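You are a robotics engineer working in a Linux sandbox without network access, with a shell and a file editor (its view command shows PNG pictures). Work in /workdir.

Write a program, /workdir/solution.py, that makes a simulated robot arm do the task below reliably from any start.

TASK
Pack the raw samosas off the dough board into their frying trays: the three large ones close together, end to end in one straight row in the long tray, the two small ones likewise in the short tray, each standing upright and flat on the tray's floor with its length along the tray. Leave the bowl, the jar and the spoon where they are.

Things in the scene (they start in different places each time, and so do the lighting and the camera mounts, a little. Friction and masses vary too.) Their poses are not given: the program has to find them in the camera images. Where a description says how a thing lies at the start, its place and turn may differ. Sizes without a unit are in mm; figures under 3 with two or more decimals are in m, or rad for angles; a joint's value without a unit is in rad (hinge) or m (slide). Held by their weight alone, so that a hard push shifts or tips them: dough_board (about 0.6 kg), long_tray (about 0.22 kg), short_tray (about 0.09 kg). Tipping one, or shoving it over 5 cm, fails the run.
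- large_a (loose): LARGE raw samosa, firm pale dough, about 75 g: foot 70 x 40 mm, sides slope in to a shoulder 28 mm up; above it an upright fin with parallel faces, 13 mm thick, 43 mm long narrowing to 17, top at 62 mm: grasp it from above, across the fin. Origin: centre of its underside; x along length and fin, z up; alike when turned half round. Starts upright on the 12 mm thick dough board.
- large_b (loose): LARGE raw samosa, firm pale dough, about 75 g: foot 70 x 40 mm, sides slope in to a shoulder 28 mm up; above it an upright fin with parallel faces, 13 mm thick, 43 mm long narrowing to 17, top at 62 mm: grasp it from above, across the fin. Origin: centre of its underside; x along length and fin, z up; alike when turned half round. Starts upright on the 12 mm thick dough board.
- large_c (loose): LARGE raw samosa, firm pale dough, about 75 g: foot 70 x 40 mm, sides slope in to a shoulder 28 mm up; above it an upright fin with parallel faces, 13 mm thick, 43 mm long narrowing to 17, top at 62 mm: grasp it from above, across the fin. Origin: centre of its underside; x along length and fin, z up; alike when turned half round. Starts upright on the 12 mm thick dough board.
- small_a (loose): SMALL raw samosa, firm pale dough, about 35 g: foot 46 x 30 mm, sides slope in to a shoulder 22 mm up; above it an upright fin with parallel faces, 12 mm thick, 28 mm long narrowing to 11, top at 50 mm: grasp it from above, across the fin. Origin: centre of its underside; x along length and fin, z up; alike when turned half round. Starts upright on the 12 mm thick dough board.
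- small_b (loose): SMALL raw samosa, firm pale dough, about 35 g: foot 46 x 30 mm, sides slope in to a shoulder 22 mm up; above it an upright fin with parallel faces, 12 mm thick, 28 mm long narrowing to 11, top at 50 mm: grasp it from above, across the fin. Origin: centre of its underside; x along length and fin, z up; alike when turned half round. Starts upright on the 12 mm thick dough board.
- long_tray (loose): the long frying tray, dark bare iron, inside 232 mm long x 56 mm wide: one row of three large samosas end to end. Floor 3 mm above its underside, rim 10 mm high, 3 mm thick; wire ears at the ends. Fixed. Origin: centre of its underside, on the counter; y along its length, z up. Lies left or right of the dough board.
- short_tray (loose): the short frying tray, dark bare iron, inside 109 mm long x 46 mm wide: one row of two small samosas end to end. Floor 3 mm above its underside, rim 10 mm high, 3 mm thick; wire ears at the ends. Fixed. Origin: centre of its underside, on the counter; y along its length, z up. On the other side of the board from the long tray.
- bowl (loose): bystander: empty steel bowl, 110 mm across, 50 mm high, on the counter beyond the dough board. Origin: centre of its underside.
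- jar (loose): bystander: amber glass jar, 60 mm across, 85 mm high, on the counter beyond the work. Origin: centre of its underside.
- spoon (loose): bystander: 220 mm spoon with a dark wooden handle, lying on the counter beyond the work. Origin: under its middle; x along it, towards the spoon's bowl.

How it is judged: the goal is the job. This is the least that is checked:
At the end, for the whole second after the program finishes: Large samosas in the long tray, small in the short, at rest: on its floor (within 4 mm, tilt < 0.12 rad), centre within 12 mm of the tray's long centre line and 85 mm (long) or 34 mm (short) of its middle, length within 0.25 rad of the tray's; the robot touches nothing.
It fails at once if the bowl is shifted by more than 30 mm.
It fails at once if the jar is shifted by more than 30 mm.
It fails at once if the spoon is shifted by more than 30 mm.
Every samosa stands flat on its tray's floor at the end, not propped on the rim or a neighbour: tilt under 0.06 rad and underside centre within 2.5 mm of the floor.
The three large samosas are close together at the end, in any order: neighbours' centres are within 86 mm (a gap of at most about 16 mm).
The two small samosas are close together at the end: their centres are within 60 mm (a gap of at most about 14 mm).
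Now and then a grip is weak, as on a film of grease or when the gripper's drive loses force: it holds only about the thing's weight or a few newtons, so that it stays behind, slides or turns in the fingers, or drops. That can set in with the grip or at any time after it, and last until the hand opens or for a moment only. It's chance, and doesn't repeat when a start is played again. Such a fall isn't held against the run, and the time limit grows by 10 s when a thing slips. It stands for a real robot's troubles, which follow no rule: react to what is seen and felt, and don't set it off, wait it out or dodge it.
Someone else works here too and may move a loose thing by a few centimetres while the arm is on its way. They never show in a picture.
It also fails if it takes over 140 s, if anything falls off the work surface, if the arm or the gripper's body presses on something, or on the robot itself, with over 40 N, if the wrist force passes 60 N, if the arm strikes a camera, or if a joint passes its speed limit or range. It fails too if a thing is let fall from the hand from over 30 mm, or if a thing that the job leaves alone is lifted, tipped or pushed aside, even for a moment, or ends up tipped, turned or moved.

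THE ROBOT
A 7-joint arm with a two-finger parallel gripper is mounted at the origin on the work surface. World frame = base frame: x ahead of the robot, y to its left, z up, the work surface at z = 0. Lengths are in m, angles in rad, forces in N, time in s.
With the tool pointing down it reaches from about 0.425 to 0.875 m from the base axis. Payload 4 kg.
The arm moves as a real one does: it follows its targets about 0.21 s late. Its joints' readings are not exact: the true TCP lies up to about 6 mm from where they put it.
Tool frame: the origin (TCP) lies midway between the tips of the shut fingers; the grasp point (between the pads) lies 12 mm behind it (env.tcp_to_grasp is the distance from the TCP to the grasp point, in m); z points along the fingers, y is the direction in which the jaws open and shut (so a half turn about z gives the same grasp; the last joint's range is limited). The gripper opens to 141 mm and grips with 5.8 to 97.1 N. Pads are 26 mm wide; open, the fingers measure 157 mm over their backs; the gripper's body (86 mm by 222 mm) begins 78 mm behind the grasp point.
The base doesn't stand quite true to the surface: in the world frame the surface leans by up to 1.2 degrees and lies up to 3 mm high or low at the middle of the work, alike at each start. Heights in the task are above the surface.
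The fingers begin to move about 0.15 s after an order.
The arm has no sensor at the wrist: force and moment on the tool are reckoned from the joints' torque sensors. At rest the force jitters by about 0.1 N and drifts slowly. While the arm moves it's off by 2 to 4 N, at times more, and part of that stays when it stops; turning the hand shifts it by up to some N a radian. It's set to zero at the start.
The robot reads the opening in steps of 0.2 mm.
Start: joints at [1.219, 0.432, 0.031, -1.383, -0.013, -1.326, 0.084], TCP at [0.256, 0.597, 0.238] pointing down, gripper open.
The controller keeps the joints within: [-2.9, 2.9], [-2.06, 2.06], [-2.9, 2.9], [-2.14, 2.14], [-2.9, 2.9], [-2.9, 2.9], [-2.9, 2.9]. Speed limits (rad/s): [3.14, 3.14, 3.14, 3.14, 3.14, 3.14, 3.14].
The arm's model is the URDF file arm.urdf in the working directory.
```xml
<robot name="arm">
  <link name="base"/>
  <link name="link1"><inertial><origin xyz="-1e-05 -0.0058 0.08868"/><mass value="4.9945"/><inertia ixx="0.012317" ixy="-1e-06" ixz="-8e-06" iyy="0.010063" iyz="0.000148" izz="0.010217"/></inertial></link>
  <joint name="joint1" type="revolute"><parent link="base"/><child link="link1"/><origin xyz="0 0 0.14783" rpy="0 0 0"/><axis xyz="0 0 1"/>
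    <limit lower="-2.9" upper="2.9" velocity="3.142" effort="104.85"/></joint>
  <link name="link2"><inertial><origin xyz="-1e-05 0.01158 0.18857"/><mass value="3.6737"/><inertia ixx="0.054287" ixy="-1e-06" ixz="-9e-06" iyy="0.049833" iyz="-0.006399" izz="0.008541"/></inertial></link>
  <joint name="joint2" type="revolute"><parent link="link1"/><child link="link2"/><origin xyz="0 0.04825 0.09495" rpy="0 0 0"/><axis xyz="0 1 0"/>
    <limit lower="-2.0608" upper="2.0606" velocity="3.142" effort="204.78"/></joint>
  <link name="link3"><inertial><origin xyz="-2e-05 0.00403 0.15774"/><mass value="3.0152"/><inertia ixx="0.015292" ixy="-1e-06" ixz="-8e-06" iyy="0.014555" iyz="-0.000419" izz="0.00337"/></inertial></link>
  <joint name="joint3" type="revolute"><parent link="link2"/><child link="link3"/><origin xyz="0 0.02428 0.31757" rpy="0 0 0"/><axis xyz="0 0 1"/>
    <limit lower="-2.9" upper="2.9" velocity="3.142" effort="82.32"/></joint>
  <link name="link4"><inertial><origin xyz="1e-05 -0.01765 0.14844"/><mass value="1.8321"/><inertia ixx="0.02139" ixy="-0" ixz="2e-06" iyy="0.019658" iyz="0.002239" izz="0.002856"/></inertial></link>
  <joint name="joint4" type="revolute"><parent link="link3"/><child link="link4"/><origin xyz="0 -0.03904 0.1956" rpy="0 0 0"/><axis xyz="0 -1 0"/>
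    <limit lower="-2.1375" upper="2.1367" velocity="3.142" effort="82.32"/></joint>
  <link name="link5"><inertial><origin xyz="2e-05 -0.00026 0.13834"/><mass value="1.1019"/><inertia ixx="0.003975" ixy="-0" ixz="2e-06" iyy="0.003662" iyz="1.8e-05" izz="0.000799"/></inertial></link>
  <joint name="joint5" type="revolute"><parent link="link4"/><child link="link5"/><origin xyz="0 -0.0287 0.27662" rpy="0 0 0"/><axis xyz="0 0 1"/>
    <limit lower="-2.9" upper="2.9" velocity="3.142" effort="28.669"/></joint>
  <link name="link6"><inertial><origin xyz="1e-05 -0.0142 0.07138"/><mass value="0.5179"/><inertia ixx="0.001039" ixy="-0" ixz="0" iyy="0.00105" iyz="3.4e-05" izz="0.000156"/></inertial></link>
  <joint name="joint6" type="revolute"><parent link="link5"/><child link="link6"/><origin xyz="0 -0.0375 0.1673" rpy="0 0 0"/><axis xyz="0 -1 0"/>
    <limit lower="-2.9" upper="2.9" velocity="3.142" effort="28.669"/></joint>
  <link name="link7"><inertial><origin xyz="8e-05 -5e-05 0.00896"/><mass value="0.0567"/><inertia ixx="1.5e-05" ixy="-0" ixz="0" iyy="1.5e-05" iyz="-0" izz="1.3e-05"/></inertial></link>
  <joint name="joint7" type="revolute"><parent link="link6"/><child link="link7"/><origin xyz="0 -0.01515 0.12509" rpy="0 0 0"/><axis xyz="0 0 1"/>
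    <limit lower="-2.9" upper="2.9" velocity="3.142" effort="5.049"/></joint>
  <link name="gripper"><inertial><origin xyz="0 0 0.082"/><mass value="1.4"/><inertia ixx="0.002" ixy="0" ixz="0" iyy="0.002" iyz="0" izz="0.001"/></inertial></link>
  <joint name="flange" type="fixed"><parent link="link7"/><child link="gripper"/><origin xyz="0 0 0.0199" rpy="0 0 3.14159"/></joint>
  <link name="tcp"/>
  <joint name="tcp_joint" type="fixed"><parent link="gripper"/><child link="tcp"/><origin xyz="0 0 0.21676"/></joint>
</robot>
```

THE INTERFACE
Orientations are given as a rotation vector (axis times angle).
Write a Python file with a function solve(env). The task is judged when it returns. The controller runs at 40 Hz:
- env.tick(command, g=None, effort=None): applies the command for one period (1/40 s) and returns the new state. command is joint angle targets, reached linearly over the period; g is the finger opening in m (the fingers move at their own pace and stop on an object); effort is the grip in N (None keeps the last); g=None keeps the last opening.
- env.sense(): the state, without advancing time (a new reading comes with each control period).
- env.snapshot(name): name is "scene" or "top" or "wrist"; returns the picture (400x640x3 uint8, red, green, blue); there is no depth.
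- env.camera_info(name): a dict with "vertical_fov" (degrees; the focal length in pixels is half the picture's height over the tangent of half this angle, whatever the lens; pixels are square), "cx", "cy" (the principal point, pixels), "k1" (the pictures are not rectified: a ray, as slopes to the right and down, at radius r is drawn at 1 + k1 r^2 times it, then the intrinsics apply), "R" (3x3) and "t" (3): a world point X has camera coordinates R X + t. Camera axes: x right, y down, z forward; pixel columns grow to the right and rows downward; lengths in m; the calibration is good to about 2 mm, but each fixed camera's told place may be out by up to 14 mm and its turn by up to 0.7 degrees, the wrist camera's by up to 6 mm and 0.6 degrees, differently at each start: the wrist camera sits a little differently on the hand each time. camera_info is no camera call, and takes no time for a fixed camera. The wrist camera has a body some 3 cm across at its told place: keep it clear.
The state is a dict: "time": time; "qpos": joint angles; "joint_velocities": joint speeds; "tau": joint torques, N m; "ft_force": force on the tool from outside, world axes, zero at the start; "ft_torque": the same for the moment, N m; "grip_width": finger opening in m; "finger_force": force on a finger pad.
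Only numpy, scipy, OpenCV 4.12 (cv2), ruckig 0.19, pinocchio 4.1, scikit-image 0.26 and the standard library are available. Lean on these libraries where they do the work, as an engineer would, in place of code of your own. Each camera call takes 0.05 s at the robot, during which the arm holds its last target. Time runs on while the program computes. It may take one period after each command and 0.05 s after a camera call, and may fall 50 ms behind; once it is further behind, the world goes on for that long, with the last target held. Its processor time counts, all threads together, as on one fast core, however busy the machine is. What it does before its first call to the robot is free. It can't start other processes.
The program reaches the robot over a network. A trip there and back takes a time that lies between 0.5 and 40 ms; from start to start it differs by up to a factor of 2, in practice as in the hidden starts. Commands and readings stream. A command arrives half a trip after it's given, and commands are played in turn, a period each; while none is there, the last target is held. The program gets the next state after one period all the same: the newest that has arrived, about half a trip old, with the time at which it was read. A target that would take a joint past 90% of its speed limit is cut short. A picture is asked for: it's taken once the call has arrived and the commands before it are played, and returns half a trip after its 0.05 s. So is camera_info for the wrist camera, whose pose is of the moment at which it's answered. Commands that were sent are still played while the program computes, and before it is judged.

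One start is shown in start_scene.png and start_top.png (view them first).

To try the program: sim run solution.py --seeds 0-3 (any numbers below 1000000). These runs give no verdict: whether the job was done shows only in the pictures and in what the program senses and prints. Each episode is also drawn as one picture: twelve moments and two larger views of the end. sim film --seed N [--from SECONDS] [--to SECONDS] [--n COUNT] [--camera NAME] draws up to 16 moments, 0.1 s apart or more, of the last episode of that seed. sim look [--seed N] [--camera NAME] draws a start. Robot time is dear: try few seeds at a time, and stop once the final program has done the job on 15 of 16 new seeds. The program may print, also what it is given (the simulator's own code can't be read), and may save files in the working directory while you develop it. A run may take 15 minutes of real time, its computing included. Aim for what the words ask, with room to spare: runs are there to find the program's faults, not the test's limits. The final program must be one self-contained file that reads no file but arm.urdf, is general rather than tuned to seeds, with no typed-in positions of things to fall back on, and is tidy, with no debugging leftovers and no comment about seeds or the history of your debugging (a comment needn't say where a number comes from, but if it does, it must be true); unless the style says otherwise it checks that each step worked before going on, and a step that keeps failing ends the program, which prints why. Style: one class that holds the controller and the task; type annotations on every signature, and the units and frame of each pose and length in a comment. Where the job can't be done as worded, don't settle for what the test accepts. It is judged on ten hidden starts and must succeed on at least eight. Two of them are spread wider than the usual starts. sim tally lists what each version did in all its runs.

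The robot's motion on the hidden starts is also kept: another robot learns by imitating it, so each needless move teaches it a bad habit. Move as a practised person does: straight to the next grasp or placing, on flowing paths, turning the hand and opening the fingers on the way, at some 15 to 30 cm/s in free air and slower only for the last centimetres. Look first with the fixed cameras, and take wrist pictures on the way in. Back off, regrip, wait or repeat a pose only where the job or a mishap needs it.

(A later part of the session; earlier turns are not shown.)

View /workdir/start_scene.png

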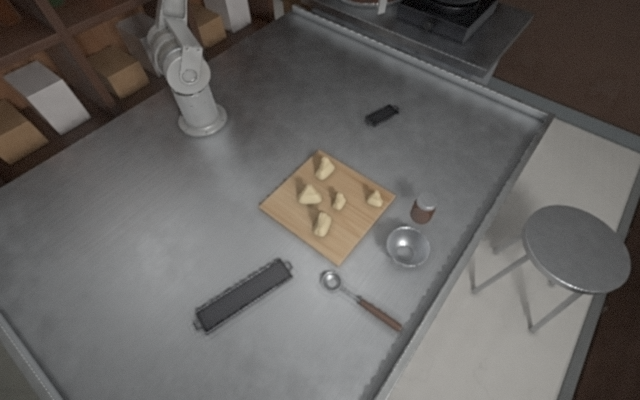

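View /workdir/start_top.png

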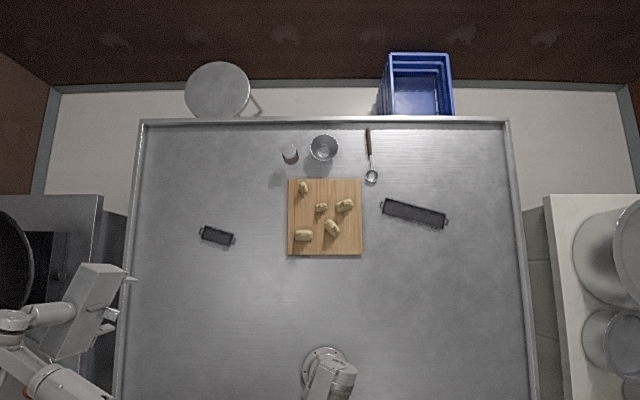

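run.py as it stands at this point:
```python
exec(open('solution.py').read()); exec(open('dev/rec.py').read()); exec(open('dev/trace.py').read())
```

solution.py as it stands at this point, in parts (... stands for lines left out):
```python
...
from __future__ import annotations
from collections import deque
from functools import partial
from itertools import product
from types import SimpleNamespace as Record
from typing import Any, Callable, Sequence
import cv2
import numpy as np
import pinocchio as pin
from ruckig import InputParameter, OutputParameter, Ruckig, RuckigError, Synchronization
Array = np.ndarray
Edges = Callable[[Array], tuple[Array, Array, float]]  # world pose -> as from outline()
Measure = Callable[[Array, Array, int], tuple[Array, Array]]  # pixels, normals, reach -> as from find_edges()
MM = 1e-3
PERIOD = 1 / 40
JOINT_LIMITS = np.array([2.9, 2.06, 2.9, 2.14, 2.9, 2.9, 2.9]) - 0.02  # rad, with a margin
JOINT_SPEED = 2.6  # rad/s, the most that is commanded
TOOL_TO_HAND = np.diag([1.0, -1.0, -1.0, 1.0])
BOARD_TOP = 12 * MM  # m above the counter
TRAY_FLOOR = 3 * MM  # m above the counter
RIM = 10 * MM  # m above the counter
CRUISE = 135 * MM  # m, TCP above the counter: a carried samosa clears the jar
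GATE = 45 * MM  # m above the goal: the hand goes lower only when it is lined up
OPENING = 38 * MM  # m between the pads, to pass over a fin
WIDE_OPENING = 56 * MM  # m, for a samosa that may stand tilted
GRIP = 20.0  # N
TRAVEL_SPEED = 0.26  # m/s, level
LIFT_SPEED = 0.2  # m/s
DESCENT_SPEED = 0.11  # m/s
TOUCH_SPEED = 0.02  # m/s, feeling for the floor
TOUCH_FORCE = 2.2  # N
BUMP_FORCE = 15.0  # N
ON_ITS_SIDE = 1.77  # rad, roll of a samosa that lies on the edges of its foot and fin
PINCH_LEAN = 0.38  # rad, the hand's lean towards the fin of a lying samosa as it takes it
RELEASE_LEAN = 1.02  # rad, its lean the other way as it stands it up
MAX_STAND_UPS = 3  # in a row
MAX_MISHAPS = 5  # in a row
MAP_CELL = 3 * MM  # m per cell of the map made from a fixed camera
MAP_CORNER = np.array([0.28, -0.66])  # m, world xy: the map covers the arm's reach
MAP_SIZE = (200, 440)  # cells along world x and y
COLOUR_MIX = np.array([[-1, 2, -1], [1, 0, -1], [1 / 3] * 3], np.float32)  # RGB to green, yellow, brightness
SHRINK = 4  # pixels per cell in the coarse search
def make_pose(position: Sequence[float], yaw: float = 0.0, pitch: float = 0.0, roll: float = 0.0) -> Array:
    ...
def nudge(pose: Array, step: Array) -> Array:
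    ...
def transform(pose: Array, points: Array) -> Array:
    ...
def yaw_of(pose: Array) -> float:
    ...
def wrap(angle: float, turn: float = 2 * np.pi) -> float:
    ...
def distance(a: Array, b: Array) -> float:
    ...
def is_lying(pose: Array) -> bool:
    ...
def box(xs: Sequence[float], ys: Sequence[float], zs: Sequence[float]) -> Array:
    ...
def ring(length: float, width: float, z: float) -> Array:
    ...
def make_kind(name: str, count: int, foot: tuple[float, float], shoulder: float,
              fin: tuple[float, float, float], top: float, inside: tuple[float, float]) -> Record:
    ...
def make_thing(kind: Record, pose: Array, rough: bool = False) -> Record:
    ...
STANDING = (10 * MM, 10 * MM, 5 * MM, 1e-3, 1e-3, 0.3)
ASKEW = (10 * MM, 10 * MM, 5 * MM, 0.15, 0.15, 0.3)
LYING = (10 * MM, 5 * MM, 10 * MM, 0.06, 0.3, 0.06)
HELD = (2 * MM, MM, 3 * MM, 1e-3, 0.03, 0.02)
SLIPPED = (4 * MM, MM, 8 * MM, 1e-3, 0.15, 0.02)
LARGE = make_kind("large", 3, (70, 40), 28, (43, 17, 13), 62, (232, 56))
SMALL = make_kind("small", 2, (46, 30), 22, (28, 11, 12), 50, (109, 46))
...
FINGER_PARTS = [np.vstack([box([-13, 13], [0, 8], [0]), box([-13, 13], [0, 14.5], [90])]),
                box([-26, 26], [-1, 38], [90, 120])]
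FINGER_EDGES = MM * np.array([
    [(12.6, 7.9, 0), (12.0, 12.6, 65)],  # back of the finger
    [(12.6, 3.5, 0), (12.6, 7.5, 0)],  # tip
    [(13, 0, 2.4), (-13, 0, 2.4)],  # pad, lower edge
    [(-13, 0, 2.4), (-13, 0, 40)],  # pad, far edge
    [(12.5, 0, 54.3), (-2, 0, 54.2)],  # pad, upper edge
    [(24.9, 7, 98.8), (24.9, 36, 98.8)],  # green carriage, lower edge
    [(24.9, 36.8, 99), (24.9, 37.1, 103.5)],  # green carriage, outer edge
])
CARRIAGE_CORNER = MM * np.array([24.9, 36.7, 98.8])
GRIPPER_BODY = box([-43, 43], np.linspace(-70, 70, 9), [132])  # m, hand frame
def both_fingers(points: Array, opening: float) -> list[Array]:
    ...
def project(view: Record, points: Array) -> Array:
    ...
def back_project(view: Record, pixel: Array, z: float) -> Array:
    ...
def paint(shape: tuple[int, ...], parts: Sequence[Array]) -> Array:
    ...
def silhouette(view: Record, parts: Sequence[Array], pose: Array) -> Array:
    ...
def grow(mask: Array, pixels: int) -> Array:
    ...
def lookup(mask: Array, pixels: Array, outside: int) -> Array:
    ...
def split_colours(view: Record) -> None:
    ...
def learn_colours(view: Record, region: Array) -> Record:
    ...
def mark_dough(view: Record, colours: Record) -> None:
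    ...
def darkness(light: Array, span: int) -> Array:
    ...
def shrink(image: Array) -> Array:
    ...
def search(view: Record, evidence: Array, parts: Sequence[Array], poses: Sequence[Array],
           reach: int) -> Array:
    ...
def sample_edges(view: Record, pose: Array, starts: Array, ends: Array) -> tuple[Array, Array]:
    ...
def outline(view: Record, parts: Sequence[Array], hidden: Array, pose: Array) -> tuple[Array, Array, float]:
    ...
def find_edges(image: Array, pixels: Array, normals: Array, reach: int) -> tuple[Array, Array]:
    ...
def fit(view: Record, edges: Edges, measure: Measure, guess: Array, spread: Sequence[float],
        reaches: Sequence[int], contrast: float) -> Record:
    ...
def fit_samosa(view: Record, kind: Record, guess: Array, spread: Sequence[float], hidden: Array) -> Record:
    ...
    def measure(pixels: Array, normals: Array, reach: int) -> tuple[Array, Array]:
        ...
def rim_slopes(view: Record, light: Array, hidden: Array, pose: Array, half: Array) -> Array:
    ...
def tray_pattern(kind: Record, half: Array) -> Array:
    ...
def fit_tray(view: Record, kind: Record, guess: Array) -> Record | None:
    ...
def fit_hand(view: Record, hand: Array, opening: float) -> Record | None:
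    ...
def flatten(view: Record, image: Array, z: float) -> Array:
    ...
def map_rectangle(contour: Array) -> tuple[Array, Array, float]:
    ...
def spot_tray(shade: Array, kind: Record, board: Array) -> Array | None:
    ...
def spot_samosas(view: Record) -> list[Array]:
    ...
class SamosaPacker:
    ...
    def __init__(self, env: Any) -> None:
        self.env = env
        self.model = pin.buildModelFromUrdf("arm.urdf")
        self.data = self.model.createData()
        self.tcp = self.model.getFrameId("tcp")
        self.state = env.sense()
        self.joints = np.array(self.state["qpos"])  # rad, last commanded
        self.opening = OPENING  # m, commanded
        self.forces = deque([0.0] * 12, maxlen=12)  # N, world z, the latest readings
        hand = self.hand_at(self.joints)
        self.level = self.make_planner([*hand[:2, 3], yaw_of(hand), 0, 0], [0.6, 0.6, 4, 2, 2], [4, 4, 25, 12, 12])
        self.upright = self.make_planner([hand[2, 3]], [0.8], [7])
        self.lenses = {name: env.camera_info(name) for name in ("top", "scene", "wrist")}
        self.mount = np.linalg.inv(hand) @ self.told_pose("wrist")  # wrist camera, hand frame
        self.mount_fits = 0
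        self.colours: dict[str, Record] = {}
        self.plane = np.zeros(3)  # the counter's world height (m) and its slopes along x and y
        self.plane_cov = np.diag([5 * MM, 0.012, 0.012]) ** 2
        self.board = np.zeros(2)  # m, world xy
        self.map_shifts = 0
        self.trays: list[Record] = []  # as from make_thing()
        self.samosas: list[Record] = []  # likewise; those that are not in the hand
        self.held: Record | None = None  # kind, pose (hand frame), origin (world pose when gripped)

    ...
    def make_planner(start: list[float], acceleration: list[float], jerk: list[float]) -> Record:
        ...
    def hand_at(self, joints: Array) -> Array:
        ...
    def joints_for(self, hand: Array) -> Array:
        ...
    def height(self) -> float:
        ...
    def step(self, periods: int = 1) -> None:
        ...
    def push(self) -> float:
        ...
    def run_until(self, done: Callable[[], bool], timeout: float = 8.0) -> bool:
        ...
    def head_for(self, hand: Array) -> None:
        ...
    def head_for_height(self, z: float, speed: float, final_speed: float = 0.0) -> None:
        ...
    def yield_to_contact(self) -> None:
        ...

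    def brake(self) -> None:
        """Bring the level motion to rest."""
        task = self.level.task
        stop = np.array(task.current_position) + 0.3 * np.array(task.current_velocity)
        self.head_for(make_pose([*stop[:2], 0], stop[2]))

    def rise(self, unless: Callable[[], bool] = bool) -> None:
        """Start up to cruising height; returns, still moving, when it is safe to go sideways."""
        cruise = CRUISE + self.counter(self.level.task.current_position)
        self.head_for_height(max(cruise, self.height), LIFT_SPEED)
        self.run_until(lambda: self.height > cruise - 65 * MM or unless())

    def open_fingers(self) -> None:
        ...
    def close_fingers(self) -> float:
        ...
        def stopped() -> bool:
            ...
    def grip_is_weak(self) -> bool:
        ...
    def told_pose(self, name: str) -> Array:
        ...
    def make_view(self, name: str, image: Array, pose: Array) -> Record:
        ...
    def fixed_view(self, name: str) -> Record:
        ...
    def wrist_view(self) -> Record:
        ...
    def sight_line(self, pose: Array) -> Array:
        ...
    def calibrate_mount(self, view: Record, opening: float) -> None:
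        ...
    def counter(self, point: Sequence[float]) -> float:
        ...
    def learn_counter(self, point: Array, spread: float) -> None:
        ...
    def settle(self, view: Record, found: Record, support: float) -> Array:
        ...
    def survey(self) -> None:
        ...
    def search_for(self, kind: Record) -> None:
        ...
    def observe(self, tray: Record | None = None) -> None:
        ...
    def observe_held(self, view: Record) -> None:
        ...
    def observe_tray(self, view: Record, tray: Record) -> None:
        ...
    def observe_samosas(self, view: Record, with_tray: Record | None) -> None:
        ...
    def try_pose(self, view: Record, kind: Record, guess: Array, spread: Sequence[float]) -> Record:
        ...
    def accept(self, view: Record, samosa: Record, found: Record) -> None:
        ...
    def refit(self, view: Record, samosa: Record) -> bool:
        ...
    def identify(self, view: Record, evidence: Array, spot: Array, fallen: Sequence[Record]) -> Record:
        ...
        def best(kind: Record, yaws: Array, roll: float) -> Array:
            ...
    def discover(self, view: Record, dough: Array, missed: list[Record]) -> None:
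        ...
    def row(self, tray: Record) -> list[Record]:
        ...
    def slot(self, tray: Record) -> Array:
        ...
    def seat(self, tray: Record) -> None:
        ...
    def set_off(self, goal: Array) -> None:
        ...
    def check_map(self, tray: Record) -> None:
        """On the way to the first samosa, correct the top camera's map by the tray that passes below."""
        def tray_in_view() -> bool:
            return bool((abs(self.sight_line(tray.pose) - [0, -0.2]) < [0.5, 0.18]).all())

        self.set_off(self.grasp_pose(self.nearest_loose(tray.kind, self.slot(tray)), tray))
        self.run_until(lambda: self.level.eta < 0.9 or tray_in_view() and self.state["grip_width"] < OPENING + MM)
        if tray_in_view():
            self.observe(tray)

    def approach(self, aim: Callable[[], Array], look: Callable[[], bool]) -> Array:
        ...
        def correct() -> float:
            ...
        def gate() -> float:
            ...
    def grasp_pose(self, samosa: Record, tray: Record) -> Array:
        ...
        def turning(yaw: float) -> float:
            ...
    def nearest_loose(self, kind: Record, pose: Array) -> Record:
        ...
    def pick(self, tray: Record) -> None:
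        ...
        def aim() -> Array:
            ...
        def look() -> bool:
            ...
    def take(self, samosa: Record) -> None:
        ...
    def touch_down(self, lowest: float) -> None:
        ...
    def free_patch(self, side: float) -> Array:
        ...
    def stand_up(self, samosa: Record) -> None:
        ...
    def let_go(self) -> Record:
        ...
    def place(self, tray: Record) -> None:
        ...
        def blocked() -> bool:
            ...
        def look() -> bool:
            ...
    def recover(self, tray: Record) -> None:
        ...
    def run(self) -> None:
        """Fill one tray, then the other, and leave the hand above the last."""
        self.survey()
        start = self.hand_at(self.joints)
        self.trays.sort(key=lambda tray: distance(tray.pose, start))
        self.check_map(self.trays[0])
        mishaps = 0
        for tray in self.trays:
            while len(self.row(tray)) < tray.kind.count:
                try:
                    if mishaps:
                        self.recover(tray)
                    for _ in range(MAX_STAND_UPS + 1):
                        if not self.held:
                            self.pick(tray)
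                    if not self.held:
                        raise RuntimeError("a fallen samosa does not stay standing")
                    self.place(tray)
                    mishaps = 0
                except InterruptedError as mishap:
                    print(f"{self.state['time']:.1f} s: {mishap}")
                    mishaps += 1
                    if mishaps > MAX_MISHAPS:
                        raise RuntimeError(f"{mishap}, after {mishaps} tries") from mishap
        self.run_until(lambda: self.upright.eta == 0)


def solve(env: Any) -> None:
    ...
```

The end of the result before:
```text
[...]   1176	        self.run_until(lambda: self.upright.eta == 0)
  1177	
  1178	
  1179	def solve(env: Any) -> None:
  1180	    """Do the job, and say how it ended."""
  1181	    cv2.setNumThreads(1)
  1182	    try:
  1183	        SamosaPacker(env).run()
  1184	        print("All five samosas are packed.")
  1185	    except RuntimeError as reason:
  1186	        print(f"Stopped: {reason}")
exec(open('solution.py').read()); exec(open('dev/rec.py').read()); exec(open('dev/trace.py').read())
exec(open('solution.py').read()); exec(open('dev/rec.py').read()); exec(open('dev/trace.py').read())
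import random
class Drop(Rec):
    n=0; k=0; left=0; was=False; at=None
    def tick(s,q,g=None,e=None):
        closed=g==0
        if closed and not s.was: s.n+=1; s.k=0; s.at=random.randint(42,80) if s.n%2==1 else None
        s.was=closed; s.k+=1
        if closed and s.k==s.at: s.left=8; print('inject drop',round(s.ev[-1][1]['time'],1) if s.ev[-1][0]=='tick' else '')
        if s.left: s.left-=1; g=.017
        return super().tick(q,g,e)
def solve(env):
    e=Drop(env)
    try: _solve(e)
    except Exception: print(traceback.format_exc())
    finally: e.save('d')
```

```bash
cd /workdir && cp solution.py dev/v4.py && python3 - <<'E'
s=open('solution.py').read()
def rep(a,b):
    global s
    assert s.count(a)==1,a
    s=s.replace(a,b)
rep('''    def rise(self, unless: Callable[[], bool] = bool) -> None:
        """Start up to cruising height; returns, still moving, when it is safe to go sideways."""''',
'''    def rise(self, unless: Callable[[], bool] | None = None) -> None:
        """Start up to cruising height. Returns, still moving, when it is safe to go sideways,
        or earlier if the condition unless comes true."""''')
rep("cruise - 65 * MM or unless())","cruise - 65 * MM or (unless is not None and unless()))")
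rep('''        self.check_map(self.trays[0])
        mishaps = 0''','''        mishaps = 0''')
rep('''                        self.recover(tray)
''','''                        self.recover(tray)
                    elif not self.map_shifts:
                        self.check_map(tray)
''')
rep("self.level.eta < 0.9 or tray_in_view() and self.state[\"grip_width\"] < OPENING + MM)","self.level.eta < 0.9 or (tray_in_view() and self.state[\"grip_width\"] < OPENING + MM))")
rep("        self.mount_fits = 0\n","        self.mount_fits = 0  # how many pictures of the fingers have corrected it\n")
rep("        self.map_shifts = 0\n","        self.map_shifts = 0  # how many wrist pictures have corrected the top camera's map\n")
rep("        self.level = self.make_planner(","        # The hand's world x, y, yaw, pitch and roll are planned apart from its world z.\n        self.level = self.make_planner(")
open('solution.py','w').write(s)
E
python3 -m pyflakes solution.py; awk 'length>125{print FILENAME": "FNR": "length}' solution.py
cat > slide.py <<'E'
exec(open('solution.py').read()); exec(open('dev/rec.py').read()); exec(open('dev/trace.py').read())
import random
class Drop(Rec):
    n=0; k=0; left=0; was=False; at=None; w=0
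    def tick(s,q,g=None,e=None):
        closed=g==0
        if closed and not s.was: s.n+=1; s.k=0; s.at=random.randint(48,70)
        s.was=closed; s.k+=1
        if closed and s.k==s.at:
            s.left=1+s.n%3; s.w=s.last['grip_width']; print('inject slide',s.left,round(s.last['time'],1))
        if s.left: s.left-=1; g=s.w+.0004
        s.last=super().tick(q,g,e)
        return s.last
_oh=SamosaPacker.observe_held
def oh(self,view):
    _oh(self,view); p=self.held.pose
    print('   held %.1f'%self.state['time'],np.round(p[:3,3]*1e3,1),'pitch %.2f'%np.arctan2(p[0,2],p[2,2]))
SamosaPacker.observe_held=oh
def solve(env):
    e=Drop(env)
    try: _solve(e)
    except Exception: print(traceback.format_exc())
    finally: e.save('d')
E
cat dev/trace.py dev/rec.py; ls dev/VERB
```

```bash
cd /workdir && sim run slide.py --seeds 9
```

```text
solution.py: 221: 126
solution.py: 838: 128
solution.py: 922: 127
solution.py: 1063: 130
solution.py: 1084: 126
solution.py: 1133: 128
import traceback
np.set_printoptions(suppress=True,linewidth=200)
VERB=os.path.exists('dev/VERB')
_solve=solve; _C=SamosaPacker
class SamosaPacker(_C):
    def observe(s,tray=None):
        import copy
        t=s.state['time']; c=time.process_time()
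        s.env.ev.append(('pre',pickle.loads(pickle.dumps({k:getattr(s,k) for k in('mount','mount_fits','colours','plane','plane_cov','board','trays','samosas','held')})),tray and tray.kind.name))
        super().observe(tray)
        if VERB: print(f" {t:.2f}+{s.state['time']-t:.2f} cpu{time.process_time()-c:.3f} z{s.height*1e3:.0f} eta{s.level.eta:.2f}",'T' if tray else '-',(tray.in_sight,(tray.pose[:3,3]*1e3).round(1),round(yaw_of(tray.pose),3)) if tray else '', ('H',(s.held.pose[:3,3]*1e3).round(1),pin.rpy.matrixToRpy(s.held.pose[:3,:3].copy()).round(2)) if s.held else '',' '.join(f"{x.kind.name[0]}{'*' if x.seated else ''}{(x.pose[:2,3]*1e3).round(1)}" for x in s.samosas if x.in_sight),len(s.samosas))
    def yield_to_contact(s):
        z=s.hand_at(s.state['qpos'])
        if s.held: print(f"  touch t{s.state['time']:.1f} push {s.push():.1f} foot-floor {((z@s.held.pose)[2,3]-s.counter(z[:3,3])-TRAY_FLOOR)*1e3:.1f} held {(s.held.pose[:3,3]*1e3).round(1)} plane {s.plane.round(4)} ff {s.state['finger_force']:.0f}")
        super().yield_to_contact()
    def run(s):
        try: super().run()
        finally:
            for t in s.trays: print('  ',t.kind.name,[((np.linalg.inv(t.pose)@x.pose)[:2,3]*1e3).round(1).tolist()+[round(wrap(yaw_of(x.pose)-yaw_of(t.pose),np.pi),3)] for x in s.row(t)])
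            print('   mount',s.mount_fits,(s.mount[:3,3]*1e3).round(1))
def solve(env):
    e=Rec(env)
    try: _solve(e)
    except Exception: print(traceback.format_exc())
    e.save('r')
import pickle,time,os,zlib
class Rec:
    def __init__(s,env): s.env=env; s.ev=[]; s.tcp_to_grasp=env.tcp_to_grasp
    def sense(s): r=s.env.sense(); s.ev.append(('sense',r)); return r
    def tick(s,q,g=None,e=None): r=s.env.tick(q,g,e); s.ev.append(('tick',r,np.array(q),g)); return r
    def snapshot(s,n): r=s.env.snapshot(n); s.ev.append(('snap',r,n)); return r
    def camera_info(s,n): r=s.env.camera_info(n); s.ev.append(('info',r,n)); return r
    def save(s,tag):
        i=[e for e in s.ev if e[0]=='info'][0][1]; k='%08x'%zlib.crc32(np.round(i['t'],5).tobytes()); f=f'dev/{tag}_{k}.pkl'
        pickle.dump(s.ev,open(f,'wb')); print('log',f)
ls: cannot access 'dev/VERB': No such file or directory
```

```text
seed 9: ran (41.43 s, 0.05 s of it while the program computed)
  peaks (forces smoothed over 0.04 s; joint_speed as a share of its limit): {'wrist_N': 14.1, 'joint_speed': 0.37}; upsets: ['long_tray was moved 22 mm at 20.8 s']
  printed:
    inject slide 2 5.4
       held 5.6 [ -0.1  -0.  -28.1] pitch -0.00
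       held 6.2 [ -0.   -0.  -27.7] pitch -0.01
       held 6.6 [  0.1  -0.  -27.6] pitch -0.01
      touch t7.5 push 2.8 foot-floor 1.7 held [  0.1  -0.  -27.6] plane [-0.0001 -0.0015  0.0007] ff 20
    inject slide 3 12.5
       held 13.3 [  0.3  -0.1 -28.1] pitch -0.01
       held 13.9 [  0.4  -0.  -27.7] pitch -0.01
       held 14.3 [  0.6  -0.  -27.5] pitch -0.01
      touch t15.3 push 2.4 foot-floor 1.4 held [  0.6  -0.  -27.5] plane [-0.001  -0.0032  0.0054] ff 20
    inject slide 1 20.1
       held 21.1 [  0.6  -0.1 -33.9] pitch -0.01
       held 21.7 [  0.7  -0.1 -33.5] pitch -0.01
       held 22.1 [  0.6  -0.1 -33.2] pitch -0.00
      touch t23.1 push 2.7 foot-floor 1.2 held [  0.6  -0.1 -33.2] plane [-0.0011 -0.0041  0.0063] ff 20
    inject slide 2 28.1
       held 29.0 [  0.2   0.  -34.6] pitch 0.00
       held 29.6 [  0.3  -0.  -34.5] pitch -0.00
       held 30.0 [  0.3  -0.1 -34.3] pitch -0.01
      touch t31.0 push 3.2 foot-floor 1.1 held [  0.3  -0.1 -34.3] plane [-0.0012 -0.0049  0.0061] ff 20
    inject slide 3 36.2
       held 37.0 [  0.4  -0.1 -33.3] pitch -0.00
       held 37.6 [  0.5  -0.1 -33.1] pitch -0.01
       held 38.0 [  0.6  -0.  -32.8] pitch -0.01
      touch t39.0 push 3.0 foot-floor 1.8 held [  0.6  -0.  -32.8] plane [-0.0012 -0.0037  0.0059] ff 20
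       small [[26.2, -0.6, 0.004], [-26.1, -0.3, 0.007]]
       large [[78.1, 0.9, 0.015], [3.9, 1.0, -0.003], [-73.1, 0.9, -0.003]]
       mount 3 [ 85.1   6.4 195.8]
    All five samosas are packed.
    log dev/d_144479a4.pkl
seed 9 drawn, picture: /workdir/pics/film_24_9.png
1 run
```

```bash
cd /workdir && sed -i 's/g=s.w+.0004/g=s.w+.0015/' slide.py && sim run slide.py --seeds 9
```

```text
seed 9: stopped at 122.50 s: the program stopped with an error, or used up its computing time (122.5 s)
  peaks (forces smoothed over 0.04 s; joint_speed as a share of its limit): {'wrist_N': 13.88, 'joint_speed': 0.79}; upsets: ['long_tray was moved 22 mm at 56.0 s']
  printed:
    Traceback (most recent call last):
      File "/workdir/slide.py", line 23, in solve
        finally: e.save('d')
                 ~~~~~~^^^^^
      File "<string>", line 10, in save
    OSError: [Errno 27] File too large
    inject slide 2 5.3
       held 5.7 [  0.1   0.6 -44. ] pitch 0.02
    5.7 s: the samosa slipped out of the fingers
    inject slide 3 12.2
    inject slide 1 21.9
       held 22.7 [  0.3   0.3 -30.7] pitch 0.02
       held 23.3 [  0.2   0.3 -31.4] pitch 0.02
       held 23.7 [  0.1   0.4 -31.7] pitch 0.02
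      touch t24.7 push 4.2 foot-floor 2.0 held [  0.1   0.4 -31.7] plane [ 0.0005 -0.0027  0.0086] ff 20
    inject slide 2 30.3
       held 30.8 [  0.1  -0.  -28.3] pitch 0.00
    30.9 s: the samosa slipped out of the fingers
    inject slide 3 37.1
       held 48.5 [  0.3   0.  -27.8] pitch -0.00
    inject slide 1 48.7
       held 49.2 [  1.9  -0.1 -30.4] pitch 0.01
       held 49.6 [  1.8  -0.  -31.1] pitch 0.01
      touch t50.5 push 5.1 foot-floor 3.2 held [  1.8  -0.  -31.1] plane [-0.0005 -0.0024  0.0112] ff 20
    inject slide 2 55.4
    55.8 s: the samosa slipped out of the fingers
    inject slide 3 60.5
       held 61.0 [ -5.7   0.  -33.7] pitch 0.16
    61.1 s: the samosa slipped out of the fingers
    inject slide 1 66.4
       held 67.7 [  0.9   0.6 -37.5] pitch 0.02
       held 68.3 [  0.5   0.3 -39.5] pitch 0.02
       held 68.6 [  0.2   0.2 -40.7] pitch 0.01
      touch t69.5 push 5.1 foot-floor 2.7 held [  0.2   0.2 -40.7] plane [-0.0001 -0.0059  0.0089] ff 20
    inject slide 2 75.2
    75.5 s: the samosa slipped out of the fingers
       held 81.0 [ -0.   -0.1 -33.5] pitch -0.00
    inject slide 3 81.3
       held 81.6 [  0.1  -0.  -33.4] pitch -0.01
    81.7 s: the samosa slipped out of the fingers
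    inject slide 1 86.6
    inject slide 2 96.7
       held 97.0 [  0.2   0.1 -34. ] pitch -0.01
    97.0 s: the samosa slipped out of the fingers
    inject slide 3 101.0
       held 101.1 [  0.2   0.1 -34.2] pitch -0.00
    101.4 s: the samosa slipped out of the fingers
    inject slide 1 104.9
       held 105.0 [  0.    0.1 -34.2] pitch -0.01
       held 105.6 [  0.7   0.1 -38.4] pitch 0.02
       held 106.0 [  0.5   0.  -39.3] pitch 0.02
      touch t106.9 push 2.6 foot-floor 2.9 held [  0.5   0.  -39.3] plane [ 0.0001 -0.0051  0.0074] ff 20
       held 112.3 [ -0.   -0.1 -29.8] pitch 0.27
    inject slide 2 112.3
    112.6 s: the samosa slipped out of the fingers
       held 116.3 [  5.4   0.2 -31.4] pitch -0.16
    inject slide 3 116.5
       held 116.9 [  5.4   0.2 -31.4] pitch -0.16
    117.1 s: the samosa slipped out of the fingers
       held 119.9 [ -0.1  -0.1 -34.1] pitch -0.01
       held 120.3 [ -0.1  -0.1 -34.3] pitch -0.01
    inject slide 1 120.4
       held 120.8 [  0.1  -0.2 -38. ] pitch 0.01
      touch t121.4 push 5.7 foot-floor 3.3 held [  0.1  -0.2 -38. ] plane [ 0.0001 -0.0051  0.0074] ff 20
       small [[25.4, -1.8, -0.005], [-26.9, -0.0, 0.002]]
       large [[82.2, -0.7, -0.035], [6.6, 0.3, -0.012], [-68.1, -0.9, -0.005]]
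       mount 3 [ 85.3   6.5 195.9]
    All five samosas are packed.
seed 9 drawn, picture: /workdir/pics/film_25_9.png
1 run
```

View /workdir/pics/film_25_9.png

```bash
cd /workdir && ls -la dev/*.pkl | tail -40; du -sh .; df -h . | tail -1
```

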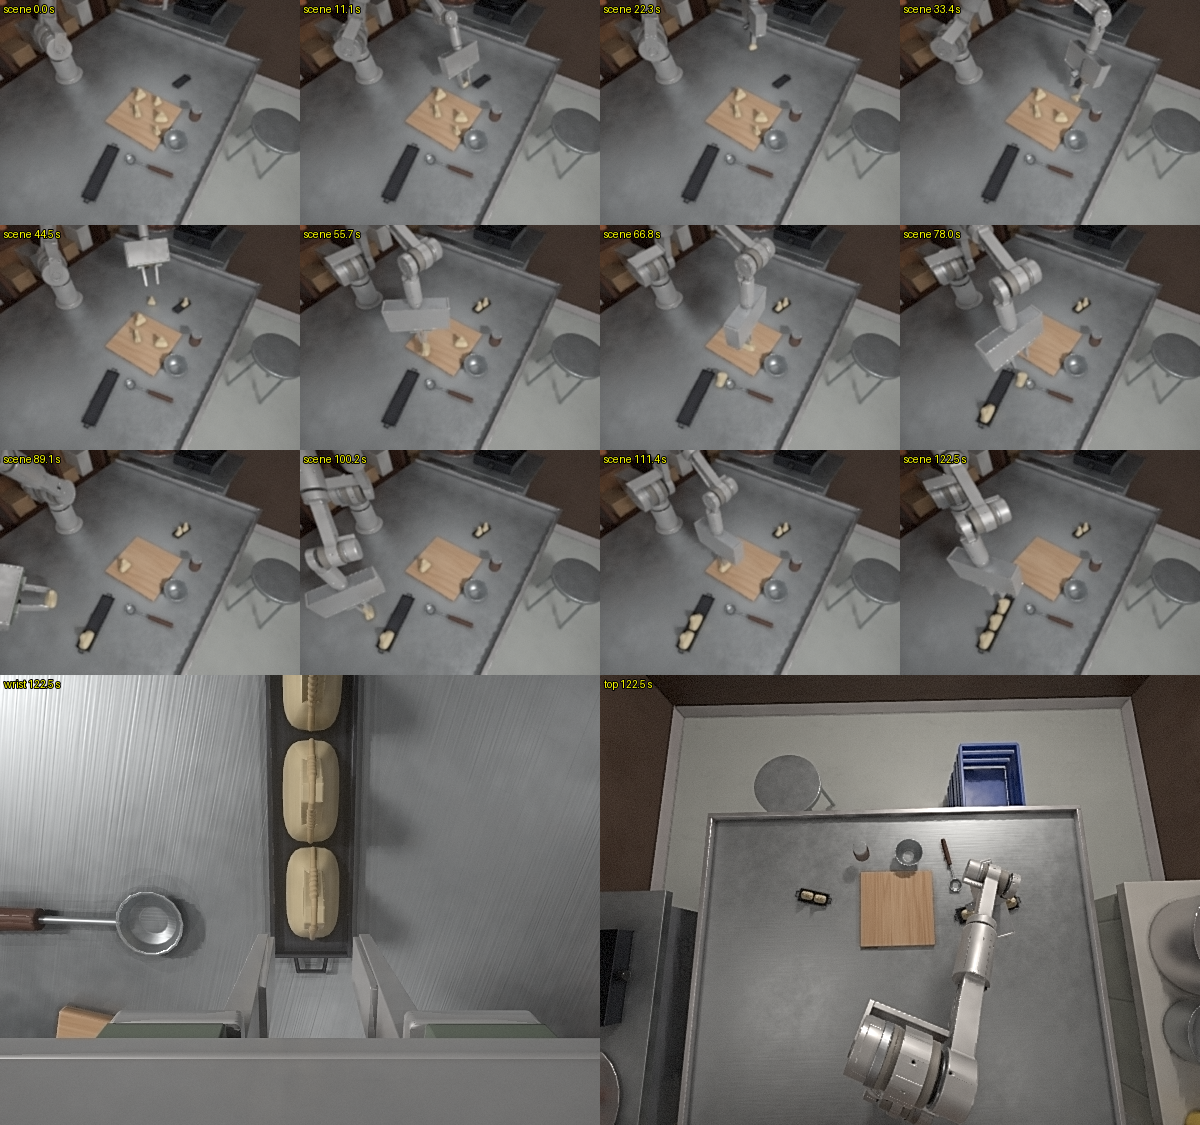

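```text
-rw-r--r-- 1 agent agent 67108864 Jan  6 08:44 dev/d_144479a4.pkl
-rw-r--r-- 1 agent agent 33862117 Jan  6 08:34 dev/d_33845a0b.pkl
-rw-r--r-- 1 agent agent 27861360 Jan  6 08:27 dev/d_61340889.pkl
-rw-r--r-- 1 agent agent 46196805 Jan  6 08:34 dev/d_96375f89.pkl
-rw-r--r-- 1 agent agent 51532888 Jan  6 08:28 dev/d_f35a5fa2.pkl
-rw-r--r-- 1 agent agent 16731719 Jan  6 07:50 dev/p1.pkl
-rw-r--r-- 1 agent agent  8654707 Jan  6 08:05 dev/p2_15acb3e1.pkl
-rw-r--r-- 1 agent agent  8652142 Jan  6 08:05 dev/p2_2e97e816.pkl
-rw-r--r-- 1 agent agent  8656759 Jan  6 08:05 dev/p2_8ebf55e7.pkl
-rw-r--r-- 1 agent agent  8656246 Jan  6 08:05 dev/p2_f35a5fa2.pkl
-rw-r--r-- 1 agent agent 29682924 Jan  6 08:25 dev/r_144479a4.pkl
-rw-r--r-- 1 agent agent 23051629 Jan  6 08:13 dev/r_15acb3e1.pkl
-rw-r--r-- 1 agent agent 26290538 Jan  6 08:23 dev/r_2e97e816.pkl
-rw-r--r-- 1 agent agent 24800590 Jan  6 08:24 dev/r_33845a0b.pkl
-rw-r--r-- 1 agent agent 28955158 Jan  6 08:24 dev/r_61340889.pkl
-rw-r--r-- 1 agent agent 29455401 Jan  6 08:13 dev/r_899a905b.pkl
-rw-r--r-- 1 agent agent 32621052 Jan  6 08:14 dev/r_8ebf55e7.pkl
-rw-r--r-- 1 agent agent 28662578 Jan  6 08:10 dev/r_96375f89.pkl
-rw-r--r-- 1 agent agent 34240404 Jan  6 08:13 dev/r_98f1d8f4.pkl
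-rw-r--r-- 1 agent agent 26345951 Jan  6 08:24 dev/r_c0e23b5c.pkl
-rw-r--r-- 1 agent agent 27952359 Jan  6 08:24 dev/r_f35a5fa2.pkl
-rw-r--r-- 1 agent agent  2304986 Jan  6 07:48 dev/st_916_21708727.pkl
-rw-r--r-- 1 agent agent  2304986 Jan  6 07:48 dev/st_917_21708674.pkl
818M	.
/dev/vda        252G  3.2G   79G   4% /
```

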